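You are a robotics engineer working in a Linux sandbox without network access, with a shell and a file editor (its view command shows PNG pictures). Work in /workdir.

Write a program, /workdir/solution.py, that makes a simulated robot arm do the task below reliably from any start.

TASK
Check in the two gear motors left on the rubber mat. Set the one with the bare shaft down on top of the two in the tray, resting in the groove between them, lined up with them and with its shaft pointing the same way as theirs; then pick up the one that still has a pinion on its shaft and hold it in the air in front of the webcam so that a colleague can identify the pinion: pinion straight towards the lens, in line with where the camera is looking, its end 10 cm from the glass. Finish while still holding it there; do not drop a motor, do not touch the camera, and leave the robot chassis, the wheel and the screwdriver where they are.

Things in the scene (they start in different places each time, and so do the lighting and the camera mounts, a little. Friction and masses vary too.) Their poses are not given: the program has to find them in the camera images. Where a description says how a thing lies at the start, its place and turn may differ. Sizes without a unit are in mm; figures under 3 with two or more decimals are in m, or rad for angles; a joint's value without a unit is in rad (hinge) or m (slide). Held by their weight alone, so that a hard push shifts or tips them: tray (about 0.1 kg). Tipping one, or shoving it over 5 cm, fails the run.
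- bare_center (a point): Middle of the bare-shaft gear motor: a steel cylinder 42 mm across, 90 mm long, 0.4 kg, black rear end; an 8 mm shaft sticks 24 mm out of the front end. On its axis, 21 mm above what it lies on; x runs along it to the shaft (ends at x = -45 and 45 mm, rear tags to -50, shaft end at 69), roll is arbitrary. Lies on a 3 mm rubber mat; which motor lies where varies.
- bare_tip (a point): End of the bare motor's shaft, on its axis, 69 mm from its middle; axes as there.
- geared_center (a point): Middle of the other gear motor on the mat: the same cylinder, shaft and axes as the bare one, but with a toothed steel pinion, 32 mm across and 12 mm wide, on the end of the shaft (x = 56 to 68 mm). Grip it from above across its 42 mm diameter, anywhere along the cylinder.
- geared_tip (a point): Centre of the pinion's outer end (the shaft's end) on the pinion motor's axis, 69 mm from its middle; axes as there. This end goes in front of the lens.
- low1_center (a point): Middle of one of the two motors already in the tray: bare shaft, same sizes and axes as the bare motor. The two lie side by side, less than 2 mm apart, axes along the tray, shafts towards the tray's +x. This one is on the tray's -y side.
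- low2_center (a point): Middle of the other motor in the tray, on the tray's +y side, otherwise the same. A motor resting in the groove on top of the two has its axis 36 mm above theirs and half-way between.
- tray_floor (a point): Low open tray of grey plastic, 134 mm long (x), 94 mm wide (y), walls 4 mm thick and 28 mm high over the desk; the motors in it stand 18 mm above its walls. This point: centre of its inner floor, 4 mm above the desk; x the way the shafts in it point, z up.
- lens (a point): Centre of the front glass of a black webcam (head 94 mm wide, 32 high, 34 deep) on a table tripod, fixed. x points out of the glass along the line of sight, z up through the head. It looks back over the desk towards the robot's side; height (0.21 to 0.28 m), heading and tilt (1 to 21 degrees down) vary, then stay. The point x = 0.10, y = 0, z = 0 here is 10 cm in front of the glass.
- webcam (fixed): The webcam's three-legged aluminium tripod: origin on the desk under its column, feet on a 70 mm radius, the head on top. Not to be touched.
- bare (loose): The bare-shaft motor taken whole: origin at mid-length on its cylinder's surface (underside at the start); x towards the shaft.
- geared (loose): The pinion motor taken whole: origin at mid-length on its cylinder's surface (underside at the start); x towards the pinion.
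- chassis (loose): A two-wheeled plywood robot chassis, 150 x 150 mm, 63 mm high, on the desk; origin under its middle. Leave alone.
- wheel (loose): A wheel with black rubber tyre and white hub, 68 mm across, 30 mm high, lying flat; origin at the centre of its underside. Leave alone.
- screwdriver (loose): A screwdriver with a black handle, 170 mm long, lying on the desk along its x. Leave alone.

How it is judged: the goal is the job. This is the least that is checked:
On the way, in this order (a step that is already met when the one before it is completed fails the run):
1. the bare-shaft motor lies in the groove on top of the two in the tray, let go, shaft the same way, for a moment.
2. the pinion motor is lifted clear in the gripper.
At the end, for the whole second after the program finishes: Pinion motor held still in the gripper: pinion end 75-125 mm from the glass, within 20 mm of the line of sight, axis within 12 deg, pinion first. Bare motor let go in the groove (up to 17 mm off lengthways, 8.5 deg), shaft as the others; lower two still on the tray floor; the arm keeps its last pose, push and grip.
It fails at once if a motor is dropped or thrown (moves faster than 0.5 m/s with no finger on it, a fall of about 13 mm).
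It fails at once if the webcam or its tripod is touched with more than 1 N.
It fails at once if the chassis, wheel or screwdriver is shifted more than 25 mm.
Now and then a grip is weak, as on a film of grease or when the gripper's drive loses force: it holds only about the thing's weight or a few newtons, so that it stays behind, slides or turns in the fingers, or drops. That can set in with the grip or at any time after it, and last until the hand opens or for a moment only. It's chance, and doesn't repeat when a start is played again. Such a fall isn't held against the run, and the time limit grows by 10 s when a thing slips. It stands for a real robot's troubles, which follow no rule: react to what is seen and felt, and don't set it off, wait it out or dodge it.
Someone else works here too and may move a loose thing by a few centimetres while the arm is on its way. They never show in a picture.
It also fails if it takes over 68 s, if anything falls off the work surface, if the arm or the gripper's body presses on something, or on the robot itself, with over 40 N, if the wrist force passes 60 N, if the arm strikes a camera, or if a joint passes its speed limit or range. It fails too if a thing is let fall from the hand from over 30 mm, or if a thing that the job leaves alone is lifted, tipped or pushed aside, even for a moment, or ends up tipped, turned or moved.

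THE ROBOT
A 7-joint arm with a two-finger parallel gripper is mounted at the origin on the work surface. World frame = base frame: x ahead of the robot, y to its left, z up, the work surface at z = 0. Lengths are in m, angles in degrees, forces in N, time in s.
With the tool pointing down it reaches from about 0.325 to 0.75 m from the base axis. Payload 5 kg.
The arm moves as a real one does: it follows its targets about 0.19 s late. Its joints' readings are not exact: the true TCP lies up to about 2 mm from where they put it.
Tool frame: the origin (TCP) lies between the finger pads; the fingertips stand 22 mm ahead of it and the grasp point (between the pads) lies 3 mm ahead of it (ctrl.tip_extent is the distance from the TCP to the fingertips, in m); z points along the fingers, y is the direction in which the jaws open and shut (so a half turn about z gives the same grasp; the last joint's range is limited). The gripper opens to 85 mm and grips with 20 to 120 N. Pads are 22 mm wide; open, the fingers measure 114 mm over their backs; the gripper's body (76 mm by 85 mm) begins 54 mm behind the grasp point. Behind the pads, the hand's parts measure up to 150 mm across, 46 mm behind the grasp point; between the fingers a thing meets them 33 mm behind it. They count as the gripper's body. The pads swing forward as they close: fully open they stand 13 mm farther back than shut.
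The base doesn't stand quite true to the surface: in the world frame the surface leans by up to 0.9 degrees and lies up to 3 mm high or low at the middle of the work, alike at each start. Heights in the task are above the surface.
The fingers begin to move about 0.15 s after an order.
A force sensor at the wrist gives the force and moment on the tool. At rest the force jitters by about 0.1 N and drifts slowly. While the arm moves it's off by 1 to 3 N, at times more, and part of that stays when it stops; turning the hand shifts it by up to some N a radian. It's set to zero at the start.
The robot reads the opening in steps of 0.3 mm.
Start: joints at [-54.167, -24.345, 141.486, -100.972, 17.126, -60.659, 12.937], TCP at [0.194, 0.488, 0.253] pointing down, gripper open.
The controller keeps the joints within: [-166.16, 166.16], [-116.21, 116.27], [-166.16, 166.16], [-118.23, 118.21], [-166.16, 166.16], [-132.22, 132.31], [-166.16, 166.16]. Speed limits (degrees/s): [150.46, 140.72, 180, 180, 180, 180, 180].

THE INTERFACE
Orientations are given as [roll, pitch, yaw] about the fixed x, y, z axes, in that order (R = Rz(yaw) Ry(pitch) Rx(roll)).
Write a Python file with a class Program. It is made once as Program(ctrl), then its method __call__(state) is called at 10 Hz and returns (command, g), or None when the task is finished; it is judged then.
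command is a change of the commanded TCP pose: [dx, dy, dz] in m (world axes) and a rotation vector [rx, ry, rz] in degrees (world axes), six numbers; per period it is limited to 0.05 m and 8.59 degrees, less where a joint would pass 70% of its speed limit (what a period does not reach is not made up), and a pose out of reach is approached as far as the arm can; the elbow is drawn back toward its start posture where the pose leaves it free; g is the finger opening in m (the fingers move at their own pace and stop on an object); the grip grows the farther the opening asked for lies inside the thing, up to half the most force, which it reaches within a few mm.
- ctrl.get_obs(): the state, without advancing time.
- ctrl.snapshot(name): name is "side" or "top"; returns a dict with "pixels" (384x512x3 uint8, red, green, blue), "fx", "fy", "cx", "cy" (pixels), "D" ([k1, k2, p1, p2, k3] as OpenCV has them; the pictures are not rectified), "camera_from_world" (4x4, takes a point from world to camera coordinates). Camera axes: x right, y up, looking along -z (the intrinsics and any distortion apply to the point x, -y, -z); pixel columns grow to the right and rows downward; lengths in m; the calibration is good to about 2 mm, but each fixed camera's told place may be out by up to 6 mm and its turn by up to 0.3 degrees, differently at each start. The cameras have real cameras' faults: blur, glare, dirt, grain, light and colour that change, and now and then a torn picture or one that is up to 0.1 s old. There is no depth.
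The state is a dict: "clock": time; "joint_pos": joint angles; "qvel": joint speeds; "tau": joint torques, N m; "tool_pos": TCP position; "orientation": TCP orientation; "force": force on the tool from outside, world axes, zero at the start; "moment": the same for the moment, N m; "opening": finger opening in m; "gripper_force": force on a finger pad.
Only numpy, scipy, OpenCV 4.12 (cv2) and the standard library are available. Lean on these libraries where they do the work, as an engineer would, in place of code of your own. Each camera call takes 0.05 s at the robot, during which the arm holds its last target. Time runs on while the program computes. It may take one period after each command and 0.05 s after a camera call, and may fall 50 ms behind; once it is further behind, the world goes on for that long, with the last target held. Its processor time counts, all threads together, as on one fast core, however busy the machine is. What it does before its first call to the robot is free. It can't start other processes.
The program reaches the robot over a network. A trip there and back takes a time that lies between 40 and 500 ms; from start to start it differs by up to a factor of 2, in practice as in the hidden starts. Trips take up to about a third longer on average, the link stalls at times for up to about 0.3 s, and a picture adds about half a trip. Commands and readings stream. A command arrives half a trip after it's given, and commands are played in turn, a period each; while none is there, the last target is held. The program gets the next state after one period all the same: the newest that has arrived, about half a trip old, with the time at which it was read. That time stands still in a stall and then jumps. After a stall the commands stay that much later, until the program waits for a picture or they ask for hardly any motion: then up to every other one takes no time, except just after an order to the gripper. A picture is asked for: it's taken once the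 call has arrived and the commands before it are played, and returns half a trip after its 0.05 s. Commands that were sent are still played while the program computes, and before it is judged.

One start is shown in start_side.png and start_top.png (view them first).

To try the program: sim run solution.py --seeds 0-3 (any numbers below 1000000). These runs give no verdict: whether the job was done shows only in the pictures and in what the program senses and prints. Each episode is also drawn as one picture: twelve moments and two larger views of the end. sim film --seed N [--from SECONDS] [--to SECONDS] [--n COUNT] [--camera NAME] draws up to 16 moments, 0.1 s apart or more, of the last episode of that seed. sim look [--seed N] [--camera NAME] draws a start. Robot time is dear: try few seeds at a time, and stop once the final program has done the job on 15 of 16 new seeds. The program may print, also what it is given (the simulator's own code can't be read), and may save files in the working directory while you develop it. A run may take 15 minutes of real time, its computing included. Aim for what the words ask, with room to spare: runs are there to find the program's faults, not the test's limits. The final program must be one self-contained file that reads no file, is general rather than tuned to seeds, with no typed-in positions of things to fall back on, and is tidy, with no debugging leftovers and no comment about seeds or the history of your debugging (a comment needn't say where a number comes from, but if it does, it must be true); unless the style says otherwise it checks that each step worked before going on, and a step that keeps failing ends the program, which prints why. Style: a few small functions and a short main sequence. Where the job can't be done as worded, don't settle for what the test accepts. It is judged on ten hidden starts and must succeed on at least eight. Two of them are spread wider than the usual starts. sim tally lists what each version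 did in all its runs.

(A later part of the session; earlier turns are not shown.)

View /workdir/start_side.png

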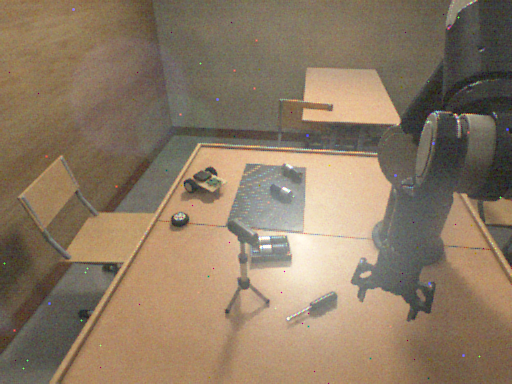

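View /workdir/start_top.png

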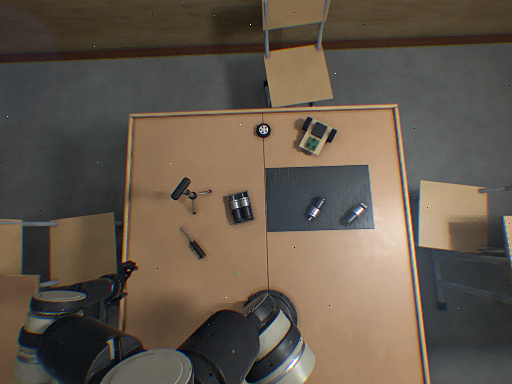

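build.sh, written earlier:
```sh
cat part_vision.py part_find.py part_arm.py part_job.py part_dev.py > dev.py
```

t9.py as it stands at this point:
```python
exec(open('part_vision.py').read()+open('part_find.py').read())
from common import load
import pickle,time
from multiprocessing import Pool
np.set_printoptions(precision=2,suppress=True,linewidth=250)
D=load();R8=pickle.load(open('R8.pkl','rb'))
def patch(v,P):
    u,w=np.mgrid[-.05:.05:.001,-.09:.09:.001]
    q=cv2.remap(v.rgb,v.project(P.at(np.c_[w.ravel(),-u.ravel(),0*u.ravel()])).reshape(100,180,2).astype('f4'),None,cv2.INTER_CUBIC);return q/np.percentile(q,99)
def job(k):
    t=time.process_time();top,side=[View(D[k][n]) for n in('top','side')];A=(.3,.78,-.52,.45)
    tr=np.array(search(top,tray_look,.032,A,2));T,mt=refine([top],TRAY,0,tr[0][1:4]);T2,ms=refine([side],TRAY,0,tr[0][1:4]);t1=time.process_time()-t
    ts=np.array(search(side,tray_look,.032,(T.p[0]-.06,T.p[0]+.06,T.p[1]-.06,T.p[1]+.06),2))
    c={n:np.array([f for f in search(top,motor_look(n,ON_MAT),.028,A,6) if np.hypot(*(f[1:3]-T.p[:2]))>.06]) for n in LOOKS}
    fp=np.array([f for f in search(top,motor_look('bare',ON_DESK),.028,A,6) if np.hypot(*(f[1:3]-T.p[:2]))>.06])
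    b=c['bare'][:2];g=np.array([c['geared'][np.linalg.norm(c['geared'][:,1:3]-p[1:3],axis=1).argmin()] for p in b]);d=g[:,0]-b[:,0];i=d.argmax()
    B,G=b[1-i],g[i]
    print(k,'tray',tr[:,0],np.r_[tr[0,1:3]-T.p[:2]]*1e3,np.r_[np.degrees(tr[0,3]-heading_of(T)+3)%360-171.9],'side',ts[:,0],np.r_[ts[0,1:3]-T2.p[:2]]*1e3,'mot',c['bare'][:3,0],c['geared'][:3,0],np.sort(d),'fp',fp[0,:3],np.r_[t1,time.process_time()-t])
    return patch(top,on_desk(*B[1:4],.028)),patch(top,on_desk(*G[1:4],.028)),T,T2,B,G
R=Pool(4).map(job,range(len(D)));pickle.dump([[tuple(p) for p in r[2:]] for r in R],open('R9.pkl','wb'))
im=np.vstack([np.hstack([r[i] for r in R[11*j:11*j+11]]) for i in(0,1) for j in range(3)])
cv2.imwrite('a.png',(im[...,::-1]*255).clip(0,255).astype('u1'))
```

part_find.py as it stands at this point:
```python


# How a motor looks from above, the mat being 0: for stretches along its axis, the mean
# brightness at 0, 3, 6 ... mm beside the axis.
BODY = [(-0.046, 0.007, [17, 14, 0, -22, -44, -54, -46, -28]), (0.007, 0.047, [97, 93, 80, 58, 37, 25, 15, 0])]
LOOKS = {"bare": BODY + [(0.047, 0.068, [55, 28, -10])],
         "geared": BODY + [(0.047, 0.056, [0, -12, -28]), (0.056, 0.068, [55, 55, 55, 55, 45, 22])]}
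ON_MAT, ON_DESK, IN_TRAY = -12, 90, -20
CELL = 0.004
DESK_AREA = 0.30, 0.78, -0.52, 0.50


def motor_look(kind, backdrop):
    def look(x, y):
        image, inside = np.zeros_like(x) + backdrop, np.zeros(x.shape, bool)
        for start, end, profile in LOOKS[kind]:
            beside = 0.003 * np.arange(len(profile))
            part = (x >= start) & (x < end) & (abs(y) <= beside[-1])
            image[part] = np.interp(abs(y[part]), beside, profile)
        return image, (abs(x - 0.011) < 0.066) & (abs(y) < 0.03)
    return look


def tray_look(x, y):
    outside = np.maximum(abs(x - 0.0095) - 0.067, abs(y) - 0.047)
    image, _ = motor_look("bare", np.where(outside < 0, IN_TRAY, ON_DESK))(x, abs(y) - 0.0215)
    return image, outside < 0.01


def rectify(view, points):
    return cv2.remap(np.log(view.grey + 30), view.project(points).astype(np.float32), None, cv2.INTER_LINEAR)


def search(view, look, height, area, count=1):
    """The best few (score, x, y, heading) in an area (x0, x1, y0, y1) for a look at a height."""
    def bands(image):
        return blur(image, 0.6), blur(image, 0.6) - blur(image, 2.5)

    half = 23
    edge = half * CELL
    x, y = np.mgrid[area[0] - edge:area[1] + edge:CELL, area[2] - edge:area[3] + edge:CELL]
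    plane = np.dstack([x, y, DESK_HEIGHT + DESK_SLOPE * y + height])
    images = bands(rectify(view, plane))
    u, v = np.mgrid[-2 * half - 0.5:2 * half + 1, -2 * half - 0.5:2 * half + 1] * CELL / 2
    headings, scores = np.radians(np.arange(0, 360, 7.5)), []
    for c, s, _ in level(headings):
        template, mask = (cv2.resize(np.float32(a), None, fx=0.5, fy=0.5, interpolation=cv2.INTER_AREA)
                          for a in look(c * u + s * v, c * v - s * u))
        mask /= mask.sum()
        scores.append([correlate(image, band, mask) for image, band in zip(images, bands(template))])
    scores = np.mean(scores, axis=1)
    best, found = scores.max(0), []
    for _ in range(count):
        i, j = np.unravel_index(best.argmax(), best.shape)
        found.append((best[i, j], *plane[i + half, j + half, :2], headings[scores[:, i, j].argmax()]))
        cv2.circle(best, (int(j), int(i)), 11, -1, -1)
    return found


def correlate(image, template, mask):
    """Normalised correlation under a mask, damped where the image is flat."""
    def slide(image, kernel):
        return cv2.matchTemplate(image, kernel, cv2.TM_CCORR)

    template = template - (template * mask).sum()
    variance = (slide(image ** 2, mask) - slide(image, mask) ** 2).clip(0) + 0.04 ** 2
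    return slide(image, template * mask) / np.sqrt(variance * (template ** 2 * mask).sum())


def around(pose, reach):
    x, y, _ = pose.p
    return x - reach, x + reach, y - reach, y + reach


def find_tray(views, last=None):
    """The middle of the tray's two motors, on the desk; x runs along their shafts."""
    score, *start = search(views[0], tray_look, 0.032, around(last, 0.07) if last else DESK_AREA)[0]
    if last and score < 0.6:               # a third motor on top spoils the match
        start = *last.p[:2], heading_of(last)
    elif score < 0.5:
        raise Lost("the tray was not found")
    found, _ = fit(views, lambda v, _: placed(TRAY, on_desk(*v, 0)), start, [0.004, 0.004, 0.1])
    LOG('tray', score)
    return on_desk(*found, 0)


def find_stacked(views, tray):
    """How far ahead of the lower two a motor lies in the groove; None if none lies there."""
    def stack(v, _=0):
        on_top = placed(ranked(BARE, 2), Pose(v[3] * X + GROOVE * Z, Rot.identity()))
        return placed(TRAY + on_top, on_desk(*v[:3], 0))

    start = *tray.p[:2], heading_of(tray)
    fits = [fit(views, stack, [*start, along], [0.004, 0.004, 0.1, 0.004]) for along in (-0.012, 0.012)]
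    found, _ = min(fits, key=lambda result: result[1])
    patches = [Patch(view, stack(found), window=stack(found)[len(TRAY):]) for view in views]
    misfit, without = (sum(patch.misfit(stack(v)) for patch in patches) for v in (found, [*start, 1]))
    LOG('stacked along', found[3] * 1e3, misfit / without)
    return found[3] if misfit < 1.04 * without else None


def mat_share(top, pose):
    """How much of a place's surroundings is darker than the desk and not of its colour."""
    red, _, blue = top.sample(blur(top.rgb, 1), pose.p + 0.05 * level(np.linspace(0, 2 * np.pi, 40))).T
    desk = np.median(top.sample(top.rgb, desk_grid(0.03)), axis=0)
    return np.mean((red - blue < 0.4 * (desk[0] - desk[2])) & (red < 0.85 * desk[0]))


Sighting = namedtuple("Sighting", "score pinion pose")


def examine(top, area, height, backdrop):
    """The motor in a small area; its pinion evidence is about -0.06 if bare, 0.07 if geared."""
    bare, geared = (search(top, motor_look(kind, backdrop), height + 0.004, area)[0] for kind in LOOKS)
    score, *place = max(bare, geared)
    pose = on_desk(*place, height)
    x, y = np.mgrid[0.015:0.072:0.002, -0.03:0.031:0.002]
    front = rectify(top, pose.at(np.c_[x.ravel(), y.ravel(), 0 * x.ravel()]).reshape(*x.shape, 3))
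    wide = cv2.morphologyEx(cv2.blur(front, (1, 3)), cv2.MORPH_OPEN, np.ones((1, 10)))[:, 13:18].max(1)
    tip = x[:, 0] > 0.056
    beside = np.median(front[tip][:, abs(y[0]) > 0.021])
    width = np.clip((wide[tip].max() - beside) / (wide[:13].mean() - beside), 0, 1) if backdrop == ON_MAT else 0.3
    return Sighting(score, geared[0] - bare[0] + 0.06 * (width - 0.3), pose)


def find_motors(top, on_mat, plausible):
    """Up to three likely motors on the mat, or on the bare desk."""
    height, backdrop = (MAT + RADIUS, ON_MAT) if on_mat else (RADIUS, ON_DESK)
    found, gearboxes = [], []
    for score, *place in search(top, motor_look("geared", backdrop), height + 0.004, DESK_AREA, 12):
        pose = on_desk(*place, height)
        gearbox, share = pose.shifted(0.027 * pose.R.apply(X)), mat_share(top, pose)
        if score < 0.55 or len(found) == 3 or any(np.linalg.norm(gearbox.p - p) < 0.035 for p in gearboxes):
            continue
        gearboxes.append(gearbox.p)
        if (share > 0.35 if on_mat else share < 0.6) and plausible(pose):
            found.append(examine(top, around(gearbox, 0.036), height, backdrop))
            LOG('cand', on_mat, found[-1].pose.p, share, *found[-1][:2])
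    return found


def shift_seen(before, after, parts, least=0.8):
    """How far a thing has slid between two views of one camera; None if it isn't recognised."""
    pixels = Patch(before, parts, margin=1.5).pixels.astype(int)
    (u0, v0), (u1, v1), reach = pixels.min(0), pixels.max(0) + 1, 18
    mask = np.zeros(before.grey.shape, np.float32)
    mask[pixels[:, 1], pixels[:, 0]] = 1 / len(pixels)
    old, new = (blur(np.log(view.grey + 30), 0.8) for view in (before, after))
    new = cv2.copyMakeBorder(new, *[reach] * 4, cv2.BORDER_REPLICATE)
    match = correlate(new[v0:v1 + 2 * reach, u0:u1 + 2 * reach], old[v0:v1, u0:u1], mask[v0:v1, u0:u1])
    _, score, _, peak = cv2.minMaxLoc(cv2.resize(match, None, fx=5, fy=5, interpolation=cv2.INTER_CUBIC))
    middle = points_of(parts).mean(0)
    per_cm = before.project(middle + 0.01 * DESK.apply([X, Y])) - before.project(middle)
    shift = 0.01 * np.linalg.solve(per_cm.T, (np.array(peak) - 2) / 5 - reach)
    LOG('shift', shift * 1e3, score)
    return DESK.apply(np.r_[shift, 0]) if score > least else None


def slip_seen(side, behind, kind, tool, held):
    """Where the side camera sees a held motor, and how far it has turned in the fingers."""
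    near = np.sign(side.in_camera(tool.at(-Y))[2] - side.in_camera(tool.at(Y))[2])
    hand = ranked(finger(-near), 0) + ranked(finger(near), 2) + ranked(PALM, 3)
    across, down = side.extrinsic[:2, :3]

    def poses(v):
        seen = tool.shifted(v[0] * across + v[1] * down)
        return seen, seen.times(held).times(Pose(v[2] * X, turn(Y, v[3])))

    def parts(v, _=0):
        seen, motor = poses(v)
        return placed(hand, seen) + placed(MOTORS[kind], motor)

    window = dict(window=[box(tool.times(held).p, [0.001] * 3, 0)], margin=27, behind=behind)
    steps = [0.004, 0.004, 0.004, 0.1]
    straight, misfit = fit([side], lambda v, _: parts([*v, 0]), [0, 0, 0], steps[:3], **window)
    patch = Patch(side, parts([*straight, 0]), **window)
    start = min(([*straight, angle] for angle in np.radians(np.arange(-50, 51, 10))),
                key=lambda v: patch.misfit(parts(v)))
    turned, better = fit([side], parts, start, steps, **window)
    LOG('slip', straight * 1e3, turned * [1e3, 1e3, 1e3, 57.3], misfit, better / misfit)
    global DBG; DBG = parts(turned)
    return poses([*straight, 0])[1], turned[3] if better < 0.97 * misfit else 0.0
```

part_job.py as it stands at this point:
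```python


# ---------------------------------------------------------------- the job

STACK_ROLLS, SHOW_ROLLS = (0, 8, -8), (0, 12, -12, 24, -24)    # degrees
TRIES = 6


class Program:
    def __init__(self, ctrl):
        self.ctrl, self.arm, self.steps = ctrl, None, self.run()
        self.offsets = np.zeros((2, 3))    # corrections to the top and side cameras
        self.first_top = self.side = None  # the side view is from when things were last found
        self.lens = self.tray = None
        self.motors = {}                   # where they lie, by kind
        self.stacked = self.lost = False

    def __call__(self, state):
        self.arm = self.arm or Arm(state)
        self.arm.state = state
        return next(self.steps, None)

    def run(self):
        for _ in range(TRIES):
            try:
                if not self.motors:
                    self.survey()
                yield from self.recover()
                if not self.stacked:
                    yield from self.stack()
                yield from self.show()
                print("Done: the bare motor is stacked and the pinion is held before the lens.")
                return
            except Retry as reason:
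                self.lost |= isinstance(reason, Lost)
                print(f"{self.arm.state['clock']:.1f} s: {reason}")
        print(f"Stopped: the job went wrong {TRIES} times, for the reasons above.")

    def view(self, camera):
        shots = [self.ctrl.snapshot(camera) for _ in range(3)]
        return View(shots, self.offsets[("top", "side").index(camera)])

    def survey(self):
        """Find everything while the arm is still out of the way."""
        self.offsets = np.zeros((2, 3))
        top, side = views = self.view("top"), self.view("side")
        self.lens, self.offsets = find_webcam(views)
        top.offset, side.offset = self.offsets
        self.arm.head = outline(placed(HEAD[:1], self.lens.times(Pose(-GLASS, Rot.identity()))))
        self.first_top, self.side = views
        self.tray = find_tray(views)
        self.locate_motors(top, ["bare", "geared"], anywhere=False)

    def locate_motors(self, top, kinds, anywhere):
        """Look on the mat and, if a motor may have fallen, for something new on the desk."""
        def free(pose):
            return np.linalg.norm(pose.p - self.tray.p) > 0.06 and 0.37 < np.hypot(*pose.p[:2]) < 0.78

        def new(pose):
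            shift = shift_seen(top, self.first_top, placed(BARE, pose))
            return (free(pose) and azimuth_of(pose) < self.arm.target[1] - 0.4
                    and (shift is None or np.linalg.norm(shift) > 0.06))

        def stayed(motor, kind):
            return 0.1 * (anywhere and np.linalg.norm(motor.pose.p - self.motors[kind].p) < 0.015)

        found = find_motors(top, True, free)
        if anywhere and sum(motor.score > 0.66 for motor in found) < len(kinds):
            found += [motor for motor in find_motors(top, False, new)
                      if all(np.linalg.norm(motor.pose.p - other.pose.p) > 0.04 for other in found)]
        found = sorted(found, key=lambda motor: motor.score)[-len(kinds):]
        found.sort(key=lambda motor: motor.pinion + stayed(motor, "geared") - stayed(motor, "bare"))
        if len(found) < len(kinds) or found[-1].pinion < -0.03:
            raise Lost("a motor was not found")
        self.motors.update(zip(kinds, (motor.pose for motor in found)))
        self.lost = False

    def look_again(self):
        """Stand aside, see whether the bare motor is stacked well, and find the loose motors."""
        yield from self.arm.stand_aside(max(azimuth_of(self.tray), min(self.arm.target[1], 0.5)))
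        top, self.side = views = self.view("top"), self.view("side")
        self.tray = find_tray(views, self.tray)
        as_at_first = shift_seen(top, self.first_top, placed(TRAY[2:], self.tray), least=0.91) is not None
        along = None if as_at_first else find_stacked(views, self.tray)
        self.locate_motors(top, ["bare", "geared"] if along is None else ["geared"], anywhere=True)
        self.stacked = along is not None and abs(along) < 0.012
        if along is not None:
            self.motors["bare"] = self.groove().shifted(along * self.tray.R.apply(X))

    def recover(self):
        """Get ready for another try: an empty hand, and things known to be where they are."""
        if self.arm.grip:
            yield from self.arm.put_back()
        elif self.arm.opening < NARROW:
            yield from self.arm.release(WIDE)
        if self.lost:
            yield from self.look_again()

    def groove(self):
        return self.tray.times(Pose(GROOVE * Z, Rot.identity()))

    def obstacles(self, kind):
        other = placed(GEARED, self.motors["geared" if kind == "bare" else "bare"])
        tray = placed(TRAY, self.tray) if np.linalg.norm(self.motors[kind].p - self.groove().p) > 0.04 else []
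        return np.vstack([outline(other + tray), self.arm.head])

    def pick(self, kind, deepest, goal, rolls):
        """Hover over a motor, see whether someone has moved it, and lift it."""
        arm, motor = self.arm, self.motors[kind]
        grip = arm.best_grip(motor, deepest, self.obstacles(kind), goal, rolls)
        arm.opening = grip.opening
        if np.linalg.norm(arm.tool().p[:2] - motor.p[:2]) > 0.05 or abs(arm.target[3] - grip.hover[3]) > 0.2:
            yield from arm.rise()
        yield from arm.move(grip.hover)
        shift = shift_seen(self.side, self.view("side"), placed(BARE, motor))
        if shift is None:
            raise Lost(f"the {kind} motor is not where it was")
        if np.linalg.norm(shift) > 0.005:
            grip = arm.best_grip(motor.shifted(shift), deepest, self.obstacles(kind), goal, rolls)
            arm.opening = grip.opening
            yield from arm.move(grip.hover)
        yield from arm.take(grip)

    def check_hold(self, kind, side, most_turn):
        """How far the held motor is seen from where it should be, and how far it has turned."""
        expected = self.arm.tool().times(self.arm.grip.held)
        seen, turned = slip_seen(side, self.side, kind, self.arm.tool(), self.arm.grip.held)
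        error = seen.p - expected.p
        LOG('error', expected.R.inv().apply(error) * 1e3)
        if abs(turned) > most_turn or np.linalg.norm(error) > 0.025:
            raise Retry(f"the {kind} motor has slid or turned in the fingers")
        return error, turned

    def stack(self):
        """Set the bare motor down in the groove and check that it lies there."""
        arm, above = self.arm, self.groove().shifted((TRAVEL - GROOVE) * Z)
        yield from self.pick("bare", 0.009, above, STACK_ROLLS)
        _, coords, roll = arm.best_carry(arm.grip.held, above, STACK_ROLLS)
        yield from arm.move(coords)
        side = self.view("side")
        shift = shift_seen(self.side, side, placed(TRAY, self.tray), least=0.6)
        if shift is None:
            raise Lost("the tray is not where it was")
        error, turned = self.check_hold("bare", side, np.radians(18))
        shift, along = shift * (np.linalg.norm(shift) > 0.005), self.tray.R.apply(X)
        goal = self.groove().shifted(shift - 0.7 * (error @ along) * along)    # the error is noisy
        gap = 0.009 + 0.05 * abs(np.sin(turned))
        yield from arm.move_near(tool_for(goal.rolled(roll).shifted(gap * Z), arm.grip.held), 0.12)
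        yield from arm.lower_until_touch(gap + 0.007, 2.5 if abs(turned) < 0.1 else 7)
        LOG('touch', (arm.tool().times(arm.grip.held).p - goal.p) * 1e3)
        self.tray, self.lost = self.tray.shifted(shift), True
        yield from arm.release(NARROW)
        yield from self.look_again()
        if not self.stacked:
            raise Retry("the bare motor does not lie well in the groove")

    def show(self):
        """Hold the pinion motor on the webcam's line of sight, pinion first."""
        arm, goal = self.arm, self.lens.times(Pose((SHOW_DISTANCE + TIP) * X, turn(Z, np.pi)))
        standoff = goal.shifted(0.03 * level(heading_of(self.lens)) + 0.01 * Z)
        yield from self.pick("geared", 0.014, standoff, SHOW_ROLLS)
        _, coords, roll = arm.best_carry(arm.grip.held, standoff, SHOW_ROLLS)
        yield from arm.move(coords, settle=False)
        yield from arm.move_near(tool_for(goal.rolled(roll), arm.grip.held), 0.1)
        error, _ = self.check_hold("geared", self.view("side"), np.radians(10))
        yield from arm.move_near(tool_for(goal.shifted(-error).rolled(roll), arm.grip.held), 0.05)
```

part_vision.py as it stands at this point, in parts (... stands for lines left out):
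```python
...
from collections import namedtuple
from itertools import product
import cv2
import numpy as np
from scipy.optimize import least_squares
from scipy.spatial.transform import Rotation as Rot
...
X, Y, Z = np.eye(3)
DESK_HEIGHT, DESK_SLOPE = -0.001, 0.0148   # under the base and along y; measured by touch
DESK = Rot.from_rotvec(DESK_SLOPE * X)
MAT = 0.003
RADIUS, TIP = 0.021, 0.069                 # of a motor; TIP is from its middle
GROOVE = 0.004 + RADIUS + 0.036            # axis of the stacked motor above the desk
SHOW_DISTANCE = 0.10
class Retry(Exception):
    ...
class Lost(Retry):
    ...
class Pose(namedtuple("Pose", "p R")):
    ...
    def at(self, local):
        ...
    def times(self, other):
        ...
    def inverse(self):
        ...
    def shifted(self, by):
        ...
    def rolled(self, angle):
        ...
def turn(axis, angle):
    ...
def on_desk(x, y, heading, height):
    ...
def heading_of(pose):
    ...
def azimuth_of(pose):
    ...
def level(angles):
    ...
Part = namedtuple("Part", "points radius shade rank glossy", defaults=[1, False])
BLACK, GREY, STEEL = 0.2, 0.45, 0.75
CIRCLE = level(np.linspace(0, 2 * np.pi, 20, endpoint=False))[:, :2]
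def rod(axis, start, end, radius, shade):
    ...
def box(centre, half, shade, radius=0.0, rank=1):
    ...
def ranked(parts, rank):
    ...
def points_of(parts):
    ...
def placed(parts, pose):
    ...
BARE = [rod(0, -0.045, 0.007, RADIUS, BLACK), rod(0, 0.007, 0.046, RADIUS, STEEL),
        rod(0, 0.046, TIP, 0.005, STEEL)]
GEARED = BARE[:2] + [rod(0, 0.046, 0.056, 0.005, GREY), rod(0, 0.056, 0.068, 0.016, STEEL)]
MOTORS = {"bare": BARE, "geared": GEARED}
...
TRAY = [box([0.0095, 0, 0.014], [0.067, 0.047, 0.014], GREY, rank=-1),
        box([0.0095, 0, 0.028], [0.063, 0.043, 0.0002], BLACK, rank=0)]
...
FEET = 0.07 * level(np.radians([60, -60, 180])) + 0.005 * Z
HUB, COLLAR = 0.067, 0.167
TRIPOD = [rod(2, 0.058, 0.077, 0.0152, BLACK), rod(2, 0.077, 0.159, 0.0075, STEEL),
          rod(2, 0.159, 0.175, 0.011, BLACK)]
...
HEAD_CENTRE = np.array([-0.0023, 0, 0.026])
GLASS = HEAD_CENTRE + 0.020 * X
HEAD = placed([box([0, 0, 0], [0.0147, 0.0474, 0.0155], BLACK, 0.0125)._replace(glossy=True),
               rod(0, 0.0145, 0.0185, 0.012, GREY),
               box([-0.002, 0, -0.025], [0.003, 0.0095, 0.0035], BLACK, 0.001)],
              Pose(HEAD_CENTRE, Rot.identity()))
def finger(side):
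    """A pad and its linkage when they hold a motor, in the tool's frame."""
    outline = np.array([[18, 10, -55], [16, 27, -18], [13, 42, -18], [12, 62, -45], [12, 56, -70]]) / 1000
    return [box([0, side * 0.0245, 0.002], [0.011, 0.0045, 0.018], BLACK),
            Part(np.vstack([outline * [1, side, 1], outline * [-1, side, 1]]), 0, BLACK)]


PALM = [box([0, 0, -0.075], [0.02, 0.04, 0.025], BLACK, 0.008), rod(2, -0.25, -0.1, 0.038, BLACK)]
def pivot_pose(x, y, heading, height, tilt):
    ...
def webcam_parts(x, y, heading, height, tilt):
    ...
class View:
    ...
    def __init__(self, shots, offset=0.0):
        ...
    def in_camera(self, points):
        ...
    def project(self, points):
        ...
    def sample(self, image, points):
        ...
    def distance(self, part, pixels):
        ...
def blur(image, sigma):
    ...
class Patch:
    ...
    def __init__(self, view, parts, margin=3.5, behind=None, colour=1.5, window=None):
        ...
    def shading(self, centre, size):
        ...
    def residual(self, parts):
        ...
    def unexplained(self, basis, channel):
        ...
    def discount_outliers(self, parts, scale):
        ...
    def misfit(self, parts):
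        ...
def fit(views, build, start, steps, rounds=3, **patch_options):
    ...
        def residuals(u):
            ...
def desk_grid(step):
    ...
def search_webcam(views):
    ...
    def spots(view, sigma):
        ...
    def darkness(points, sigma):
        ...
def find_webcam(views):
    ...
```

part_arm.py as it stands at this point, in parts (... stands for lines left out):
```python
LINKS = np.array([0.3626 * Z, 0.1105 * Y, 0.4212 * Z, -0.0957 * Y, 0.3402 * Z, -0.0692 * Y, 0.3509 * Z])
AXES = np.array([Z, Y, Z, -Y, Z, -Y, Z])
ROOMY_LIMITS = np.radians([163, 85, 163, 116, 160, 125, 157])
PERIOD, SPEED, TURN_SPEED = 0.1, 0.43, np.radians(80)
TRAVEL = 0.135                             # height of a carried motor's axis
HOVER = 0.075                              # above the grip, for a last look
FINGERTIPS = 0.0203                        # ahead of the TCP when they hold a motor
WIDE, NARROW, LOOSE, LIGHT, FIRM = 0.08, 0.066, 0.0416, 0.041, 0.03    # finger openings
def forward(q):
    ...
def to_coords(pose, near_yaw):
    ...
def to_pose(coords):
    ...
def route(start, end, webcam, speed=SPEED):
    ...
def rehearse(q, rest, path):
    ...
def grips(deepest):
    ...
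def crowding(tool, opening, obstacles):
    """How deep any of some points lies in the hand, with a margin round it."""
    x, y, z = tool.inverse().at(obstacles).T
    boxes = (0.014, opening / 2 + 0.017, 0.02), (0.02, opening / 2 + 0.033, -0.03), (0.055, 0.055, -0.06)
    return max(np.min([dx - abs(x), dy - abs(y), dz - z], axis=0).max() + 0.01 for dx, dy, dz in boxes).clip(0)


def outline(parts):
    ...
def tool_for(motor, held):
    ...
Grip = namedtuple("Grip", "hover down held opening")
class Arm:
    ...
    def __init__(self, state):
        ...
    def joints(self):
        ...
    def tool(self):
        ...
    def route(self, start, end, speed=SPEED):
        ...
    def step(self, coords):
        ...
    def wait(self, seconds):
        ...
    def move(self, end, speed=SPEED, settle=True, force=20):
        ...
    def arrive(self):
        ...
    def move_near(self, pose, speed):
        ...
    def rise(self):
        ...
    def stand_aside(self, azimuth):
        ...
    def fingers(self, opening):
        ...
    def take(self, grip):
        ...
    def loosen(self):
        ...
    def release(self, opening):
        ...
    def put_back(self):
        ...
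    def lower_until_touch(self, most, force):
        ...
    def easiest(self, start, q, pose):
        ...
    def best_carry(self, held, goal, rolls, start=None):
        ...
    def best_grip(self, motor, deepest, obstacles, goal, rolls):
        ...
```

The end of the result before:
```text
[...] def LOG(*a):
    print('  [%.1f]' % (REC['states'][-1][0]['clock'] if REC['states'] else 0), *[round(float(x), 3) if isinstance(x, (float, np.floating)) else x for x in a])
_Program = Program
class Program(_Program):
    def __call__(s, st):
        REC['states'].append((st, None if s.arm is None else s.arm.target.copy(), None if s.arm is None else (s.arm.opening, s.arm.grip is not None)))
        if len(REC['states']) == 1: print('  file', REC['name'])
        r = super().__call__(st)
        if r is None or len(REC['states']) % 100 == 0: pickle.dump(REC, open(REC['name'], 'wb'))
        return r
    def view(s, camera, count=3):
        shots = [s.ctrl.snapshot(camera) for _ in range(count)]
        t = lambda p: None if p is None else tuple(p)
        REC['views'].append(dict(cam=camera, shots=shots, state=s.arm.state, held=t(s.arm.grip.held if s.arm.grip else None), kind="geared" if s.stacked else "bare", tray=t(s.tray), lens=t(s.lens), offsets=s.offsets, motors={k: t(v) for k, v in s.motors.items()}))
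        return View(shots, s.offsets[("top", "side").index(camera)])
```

```bash
cd /workdir; python3 - <<'E'
import re
def sub(f,a,b):
    s=open(f).read(); assert a in s,(f,a); open(f,'w').write(s.replace(a,b))
sub('part_find.py','better < 0.97 * misfit','better < 0.945 * misfit')
sub('part_find.py','misfit < 1.04 * without','misfit < 1.1 * without')
sub('part_find.py','least=0.8)','least=0.76)')
sub('part_find.py','''    width = np.clip((wide[tip].max() - beside) / (wide[:13].mean() - beside), 0, 1) if backdrop == ON_MAT else 0.3
    return Sighting(score, geared[0] - bare[0] + 0.06 * (width - 0.3), pose)''','''    brightness = np.clip((wide[tip].max() - beside) / (wide[:13].mean() - beside), 0, 1)
    return Sighting(score, geared[0] - bare[0] + 0.06 * (brightness - 0.3) * (backdrop == ON_MAT), pose)''')
sub('part_job.py','''        self.stacked = self.lost = False
''','''        self.doubted = {}                  # the turn for which a motor was last put back
        self.stacked = self.lost = False
''')
sub('part_job.py','''        if abs(turned) > most_turn or np.linalg.norm(error) > 0.025:
''','''        if abs(turned - self.doubted.get(kind, np.inf)) < np.radians(4):
            turned = 0.0                   # the same in a fresh grip: a trick of the background
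        if abs(turned) > most_turn or np.linalg.norm(error) > 0.025:
            self.doubted[kind] = turned
''')
sub('part_job.py','''        return error, turned
''','''        return 0.7 * error, turned         # part of the error seen is noise
''')
sub('part_job.py','shift - 0.7 * (error @ along) * along)    # the error is noisy','shift - (error @ along) * along)')
sub('part_job.py','''        if along is not None:
''','''        if along is not None:
            print(f"The bare motor is seen in the groove, {along * 1000:+.0f} mm off lengthways.")
''')
sub('part_job.py','''        error, _ = self.check_hold("geared", self.view("side"), np.radians(10))
''','''        error, turned = self.check_hold("geared", self.view("side"), np.radians(10))
        print(f"Correcting the pinion's place by {np.linalg.norm(error) * 1000:.0f} mm;"
              f" it is seen turned {np.degrees(turned):.0f} degrees in the fingers.")
''')
sub('part_vision.py','Rot.identity()))\n\n\n\ndef finger','Rot.identity()))\n\n\ndef finger')
E
cat > final.sh <<'E'
cat part_vision.py part_find.py part_arm.py part_job.py | grep -v -e '^ *LOG(' -e 'global DBG' > solution.py
E
sh build.sh; sh final.sh; python3 -m pyflakes solution.py; python3 -c "import ast;ast.parse(open('solution.py').read())"; awk 'length>110{print FILENAME": "FNR": "length}' solution.py; wc -l solution.py; sim run dev.py --seeds 55,100-102
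```

```text
solution.py:333:16: local variable 'inside' is assigned to but never used
solution.py: 323: 111
solution.py: 594: 111
954 solution.py
seed 55: ran (37.71 s, 2.73 s of it while the program computed)
  peaks (forces smoothed over 0.04 s; joint_speed as a share of its limit): {'wrist_N': 28.81, 'joint_speed': 0.54}; upsets: ['bare was moved 21 mm at 4.6 s']
  printed:
      file runs/r_1799221591.889_718.pkl
      [0.0] tray 0.745
      [0.0] cand True [ 0.45 -0.1   0.02] 1.0 0.827 0.093
      [0.0] cand True [ 0.41 -0.35  0.02] 1.0 0.781 -0.078
      [0.0] grip cost 0.621 [-40.42 -82.51  -8.08  -1.17] 0.08
      [5.8] shift [ 8.92 15.6 ] 0.788
      [5.8] grip cost 0.41 [-38.52 -82.51  -8.08  -1.17] 0.08
      [14.7] shift [-0.  0.] 0.879
      [14.7] slip [1.   2.41 0.65] [ 1.04  2.52  0.87 -3.31] 0.545 0.996
      [14.7] error [-0.78  0.99 -1.95]
      [20.0] touch [ 0.06  0.16 -0.47]
      [23.1] tray 0.565
      [23.1] shift [-1.84  2.66] 0.669
      [23.1] stacked along -2.372 0.973
      [23.1] cand True [ 0.45 -0.1   0.02] 1.0 0.834 0.096
    The bare motor is seen in the groove, -2 mm off lengthways.
      [23.1] grip cost 0.212 [-13.09 -37.5    0.85   0.  ] 0.08
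      [28.1] shift [-0.9   1.17] 0.959
      [35.0] slip [ 4.53 -0.59 13.8 ] [ 4.32 -1.94 10.29 11.49] 0.277 0.955
      [35.0] error [10.56  3.01  1.16]
    Correcting the pinion's place by 8 mm; it is seen turned 0 degrees in the fingers.
    Done: the bare motor is stacked and the pinion is held before the lens.
seed 100: ran (37.65 s, 2.51 s of it while the program computed)
  peaks (forces smoothed over 0.04 s; joint_speed as a share of its limit): {'wrist_N': 9.06, 'joint_speed': 0.36}
  printed:
      file runs/r_1799221591.892_624.pkl
      [0.0] tray 0.756
      [0.0] cand True [ 0.54 -0.33  0.02] 1.0 0.821 0.036
      [0.0] cand True [ 0.49 -0.24  0.02] 1.0 0.815 -0.039
      [0.0] grip cost 0.163 [ -26.03 -202.5     0.85   -0.  ] 0.08
      [6.4] shift [-1.89  2.72] 0.957
      [14.0] shift [ 1.54 -0.83] 0.869
      [14.0] slip [ 0.47 -2.1   0.86] [ 0.61 -0.81  1.49  7.84] 0.467 0.996
      [14.0] error [ 1.02 -1.26  1.74]
      [18.7] touch [0.13 0.31 2.32]
      [21.9] tray 0.682
      [21.9] shift [-1.78  0.91] 0.731
      [21.9] stacked along -1.69 0.906
      [21.9] cand True [ 0.54 -0.33  0.02] 1.0 0.773 0.062
    The bare motor is seen in the groove, -2 mm off lengthways.
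      [21.9] grip cost 0.492 [ -31.14 -142.54   -6.29   -5.48] 0.08
      [27.1] shift [-1.08  1.51] 0.968
      [34.8] slip [ 1.98 -3.61  2.4 ] [ 1.88 -4.15  1.75  2.51] 0.352 0.999
      [34.8] error [0.43 0.87 3.51]
    Correcting the pinion's place by 3 mm; it is seen turned 0 degrees in the fingers.
    Done: the bare motor is stacked and the pinion is held before the lens.
seed 101: ran (37.62 s, 2.66 s of it while the program computed)
  peaks (forces smoothed over 0.04 s; joint_speed as a share of its limit): {'wrist_N': 22.9, 'joint_speed': 0.5}
  printed:
      file runs/r_1799221591.913_11.pkl
      [0.0] tray 0.729
      [0.0] cand True [ 0.46 -0.37  0.02] 1.0 0.836 0.075
      [0.0] cand True [ 0.46 -0.2   0.02] 1.0 0.836 -0.043
      [0.0] grip cost 0.165 [-23.99 -45.     0.85  -0.  ] 0.08
      [4.9] shift [-0.91  1.26] 0.987
      [12.1] shift [ 0.14 -0.94] 0.981
      [12.1] slip [ 1.29 -3.79  2.4 ] [ 1.24 -4.59  3.03 -8.87] 0.234 0.986
      [12.1] error [ 1.35 -2.21  3.17]
      [17.4] touch [ 0.08  0.45 -0.45]
      [21.4] tray 0.522
      [21.4] shift [-1.77  0.83] 0.655
      [21.4] stacked along 0.028 0.875
      [21.4] cand True [ 0.46 -0.37  0.02] 1.0 0.837 0.076
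    The bare motor is seen in the groove, +0 mm off lengthways.
      [21.4] grip cost 0.497 [ -38.16 -209.97   -6.95    4.5 ] 0.08
      [27.0] shift [ 1.04 -1.58] 0.986
      [34.8] slip [ 2.21 -3.98 -6.84] [ 2.2  -4.51  0.95 -7.23] 0.265 0.987
      [34.8] error [-8.91  0.84  3.96]
    Correcting the pinion's place by 7 mm; it is seen turned 0 degrees in the fingers.
    Done: the bare motor is stacked and the pinion is held before the lens.
seed 102: ran (39.71 s, 3.0 s of it while the program computed)
  peaks (forces smoothed over 0.04 s; joint_speed as a share of its limit): {'wrist_N': 31.79, 'joint_speed': 0.35}; upsets: ['bare was moved 26 mm at 5.1 s']
  printed:
      file runs/r_1799221591.889_937.pkl
      [0.0] tray 0.738
      [0.0] cand True [ 0.49 -0.13  0.02] 1.0 0.796 -0.05
      [0.0] cand True [ 0.49 -0.35  0.02] 0.725 0.605 0.033
      [0.0] grip cost 0.156 [ -14.63 -180.      0.85   -0.  ] 0.08
      [6.2] shift [-25.79   7.34] 0.938
      [6.2] grip cost 0.075 [ -14.56 -180.      0.85   -0.  ] 0.08
      [14.5] shift [ 0.08 -0.84] 0.977
      [14.5] slip [-0.28 -0.7   7.19] [-0.28 -1.07  7.59 -1.41] 0.207 0.998
      [14.5] error [ 7.56 -0.32  0.58]
      [19.6] touch [ 0.06 -0.18  0.14]
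      [22.7] tray 0.525
      [22.7] shift [1.02 5.37] 0.665
      [22.7] stacked along 3.434 1.038
      [22.7] cand True [ 0.49 -0.35  0.02] 0.725 0.605 0.026
      [22.7] shift [0.94 0.91] 0.839
      [22.7] shift [-0.87  1.8 ] 0.773
    The bare motor is seen in the groove, +3 mm off lengthways.
      [22.7] grip cost 0.528 [ -35.55 -165.02   -7.85   -2.33] 0.08
      [28.2] shift [ 0.08 -1.71] 0.987
      [37.0] slip [-2.9  -4.68  3.4 ] [-2.78 -4.42  5.92 -2.81] 0.237 0.994
      [37.0] error [ 2.75 -3.76  3.97]
    Correcting the pinion's place by 4 mm; it is seen turned 0 degrees in the fingers.
    Done: the bare motor is stacked and the pinion is held before the lens.
seed 55 drawn, picture: /workdir/pics/film_65_55.png
seed 100 drawn, picture: /workdir/pics/film_65_100.png
seed 101 drawn, picture: /workdir/pics/film_65_101.png
seed 102 drawn, picture: /workdir/pics/film_65_102.png
4 run
```

```bash
cd /workdir; python3 - <<'E'
def sub(f,a,b):
    s=open(f).read(); assert a in s,(f,a); open(f,'w').write(s.replace(a,b))
sub('part_find.py','image, inside = np.zeros_like(x) + backdrop, np.zeros(x.shape, bool)','image = np.zeros_like(x) + backdrop')
sub('part_job.py','''        error, turned = self.check_hold("geared", self.view("side"), np.radians(10))
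        print(f"Correcting the pinion's place by {np.linalg.norm(error) * 1000:.0f} mm;"
              f" it is seen turned {np.degrees(turned):.0f} degrees in the fingers.")
''','''        error, _ = self.check_hold("geared", self.view("side"), np.radians(10))
        print(f"The pinion's place is corrected by {np.linalg.norm(error) * 1000:.0f} mm.")
''')
sub('part_vision.py','''BODY''' if False else '''    outline = np.array([[18, 10, -55], [16, 27, -18], [13, 42, -18], [12, 62, -45], [12, 56, -70]]) / 1000
''','''    linkage = np.array([[18, 10, -55], [16, 27, -18], [13, 42, -18], [12, 62, -45], [12, 56, -70]]) / 1000
''')
sub('part_vision.py','np.vstack([outline * [1, side, 1], outline * [-1, side, 1]])','np.vstack([linkage * [1, side, 1], linkage * [-1, side, 1]])')
sub('part_find.py','''BODY = [(-0.046, 0.007, [17, 14, 0, -22, -44, -54, -46, -28]), (0.007''','''BODY = [(-0.046, 0.007, [17, 14, 0, -22, -44, -54, -46, -28]),
        (0.007''')
sub('part_arm.py','''    return max(np.min([dx - abs(x), dy - abs(y), dz - z], axis=0).max() + 0.01 for dx, dy, dz in boxes).clip(0)
''','''    depth = max(np.min([dx - abs(x), dy - abs(y), dz - z], axis=0).max() for dx, dy, dz in boxes)
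    return max(depth + 0.01, 0)
''')
E
sh build.sh; sh final.sh; python3 -m pyflakes solution.py; grep -n -B3 '^# -----' solution.py | head -50; grep -n "LOG\|DBG\|seed" solution.py; sim run solution.py --seeds 200-203
```

View /workdir/pics/film_65_55.png

```text
14-
15-cv2.setNumThreads(1)
16-
17:# ---------------------------------------------------------------- the cell
--
74-    return np.stack([np.cos(angles), np.sin(angles), np.zeros_like(angles)], -1)
75-
76-
77:# ---------------------------------------------------------------- models of the things
--
153-            + placed(HEAD, pivot_pose(x, y, heading, height, tilt)))
154-
155-
156:# ---------------------------------------------------------------- fitting models to pictures
--
269-    return x, np.mean([patch.misfit(build(x, i)) for i, patch in enumerate(patches)])
270-
271-
272:# ---------------------------------------------------------------- finding things
--
495-    return poses([*straight, 0])[1], turned[3] if better < 0.945 * misfit else 0.0
496-
497-
498:# ---------------------------------------------------------------- planning the arm's moves
--
606-    return motor.times(held.inverse())
607-
608-
609:# ---------------------------------------------------------------- moving the arm
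--
785-        return best[1]
786-
787-
788:# ---------------------------------------------------------------- the job
seed 200: ran (36.97 s, 3.05 s of it while the program computed)
  peaks (forces smoothed over 0.04 s; joint_speed as a share of its limit): {'wrist_N': 18.88, 'joint_speed': 0.55}
  printed:
    The bare motor is seen in the groove, -1 mm off lengthways.
    The pinion's place is corrected by 5 mm.
    Done: the bare motor is stacked and the pinion is held before the lens.
seed 201: ran (37.07 s, 2.88 s of it while the program computed)
  peaks (forces smoothed over 0.04 s; joint_speed as a share of its limit): {'wrist_N': 16.08, 'joint_speed': 0.48}
  printed:
    The bare motor is seen in the groove, -0 mm off lengthways.
    The pinion's place is corrected by 3 mm.
    Done: the bare motor is stacked and the pinion is held before the lens.
seed 202: ran (39.27 s, 3.31 s of it while the program computed)
  peaks (forces smoothed over 0.04 s; joint_speed as a share of its limit): {'wrist_N': 16.7, 'joint_speed': 0.43}
  printed:
    The bare motor is seen in the groove, +2 mm off lengthways.
    The pinion's place is corrected by 2 mm.
    Done: the bare motor is stacked and the pinion is held before the lens.
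seed 203: ran (34.66 s, 3.09 s of it while the program computed)
  peaks (forces smoothed over 0.04 s; joint_speed as a share of its limit): {'wrist_N': 17.21, 'joint_speed': 0.47}; upsets: ['bare was moved 23 mm at 4.6 s']
  printed:
    The bare motor is seen in the groove, -1 mm off lengthways.
    The pinion's place is corrected by 3 mm.
    Done: the bare motor is stacked and the pinion is held before the lens.
seed 200 drawn, picture: /workdir/pics/film_69_200.png
seed 201 drawn, picture: /workdir/pics/film_69_201.png
seed 202 drawn, picture: /workdir/pics/film_69_202.png
seed 203 drawn, picture: /workdir/pics/film_69_203.png
4 run
```

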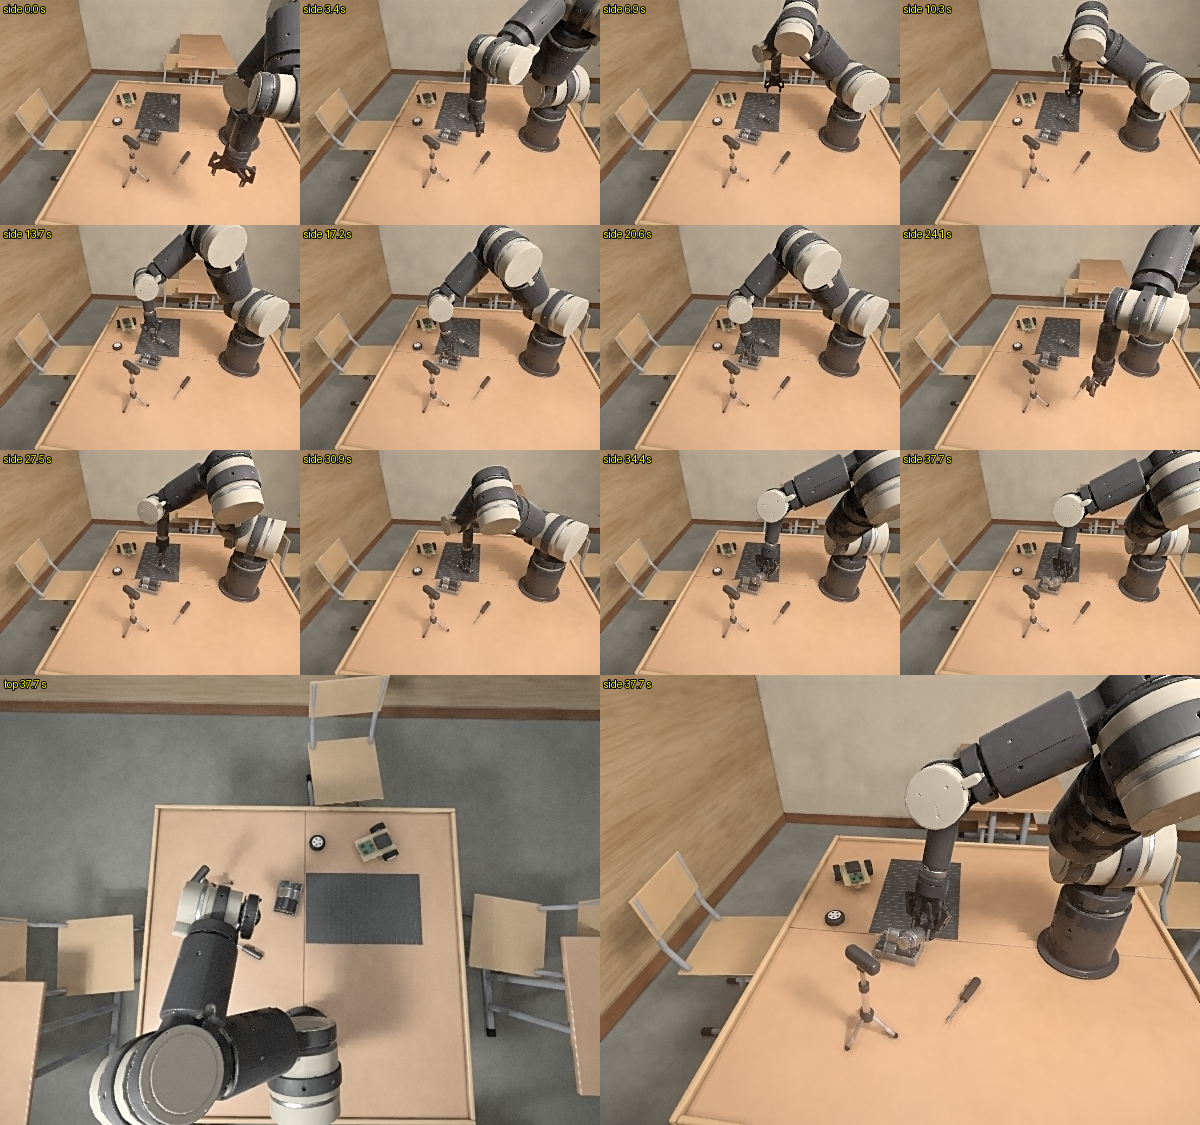

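```bash
cd /workdir; cat > ends.py <<'E'
import sys,glob,cv2,numpy as np
rows=[]
for s in sys.argv[1:]:
    f=max(glob.glob(f'pics/film_*_{s}.png'),key=lambda n:int(n.split('_')[1]))
    im=cv2.imread(f)[675:]
    top=im[150:330,130:400]; side=im[170:350+30,790:1060]
    top=cv2.resize(top,(630,420),interpolation=cv2.INTER_CUBIC); side=cv2.resize(side,(540,420),interpolation=cv2.INTER_CUBIC)
    r=np.hstack([top,side]); cv2.putText(r,s,(5,25),0,0.8,(0,255,255),2); rows.append(r)
cv2.imwrite('ends.png',np.vstack(rows))
E
python3 ends.py 200 201 202 203
```

View /workdir/ends.png

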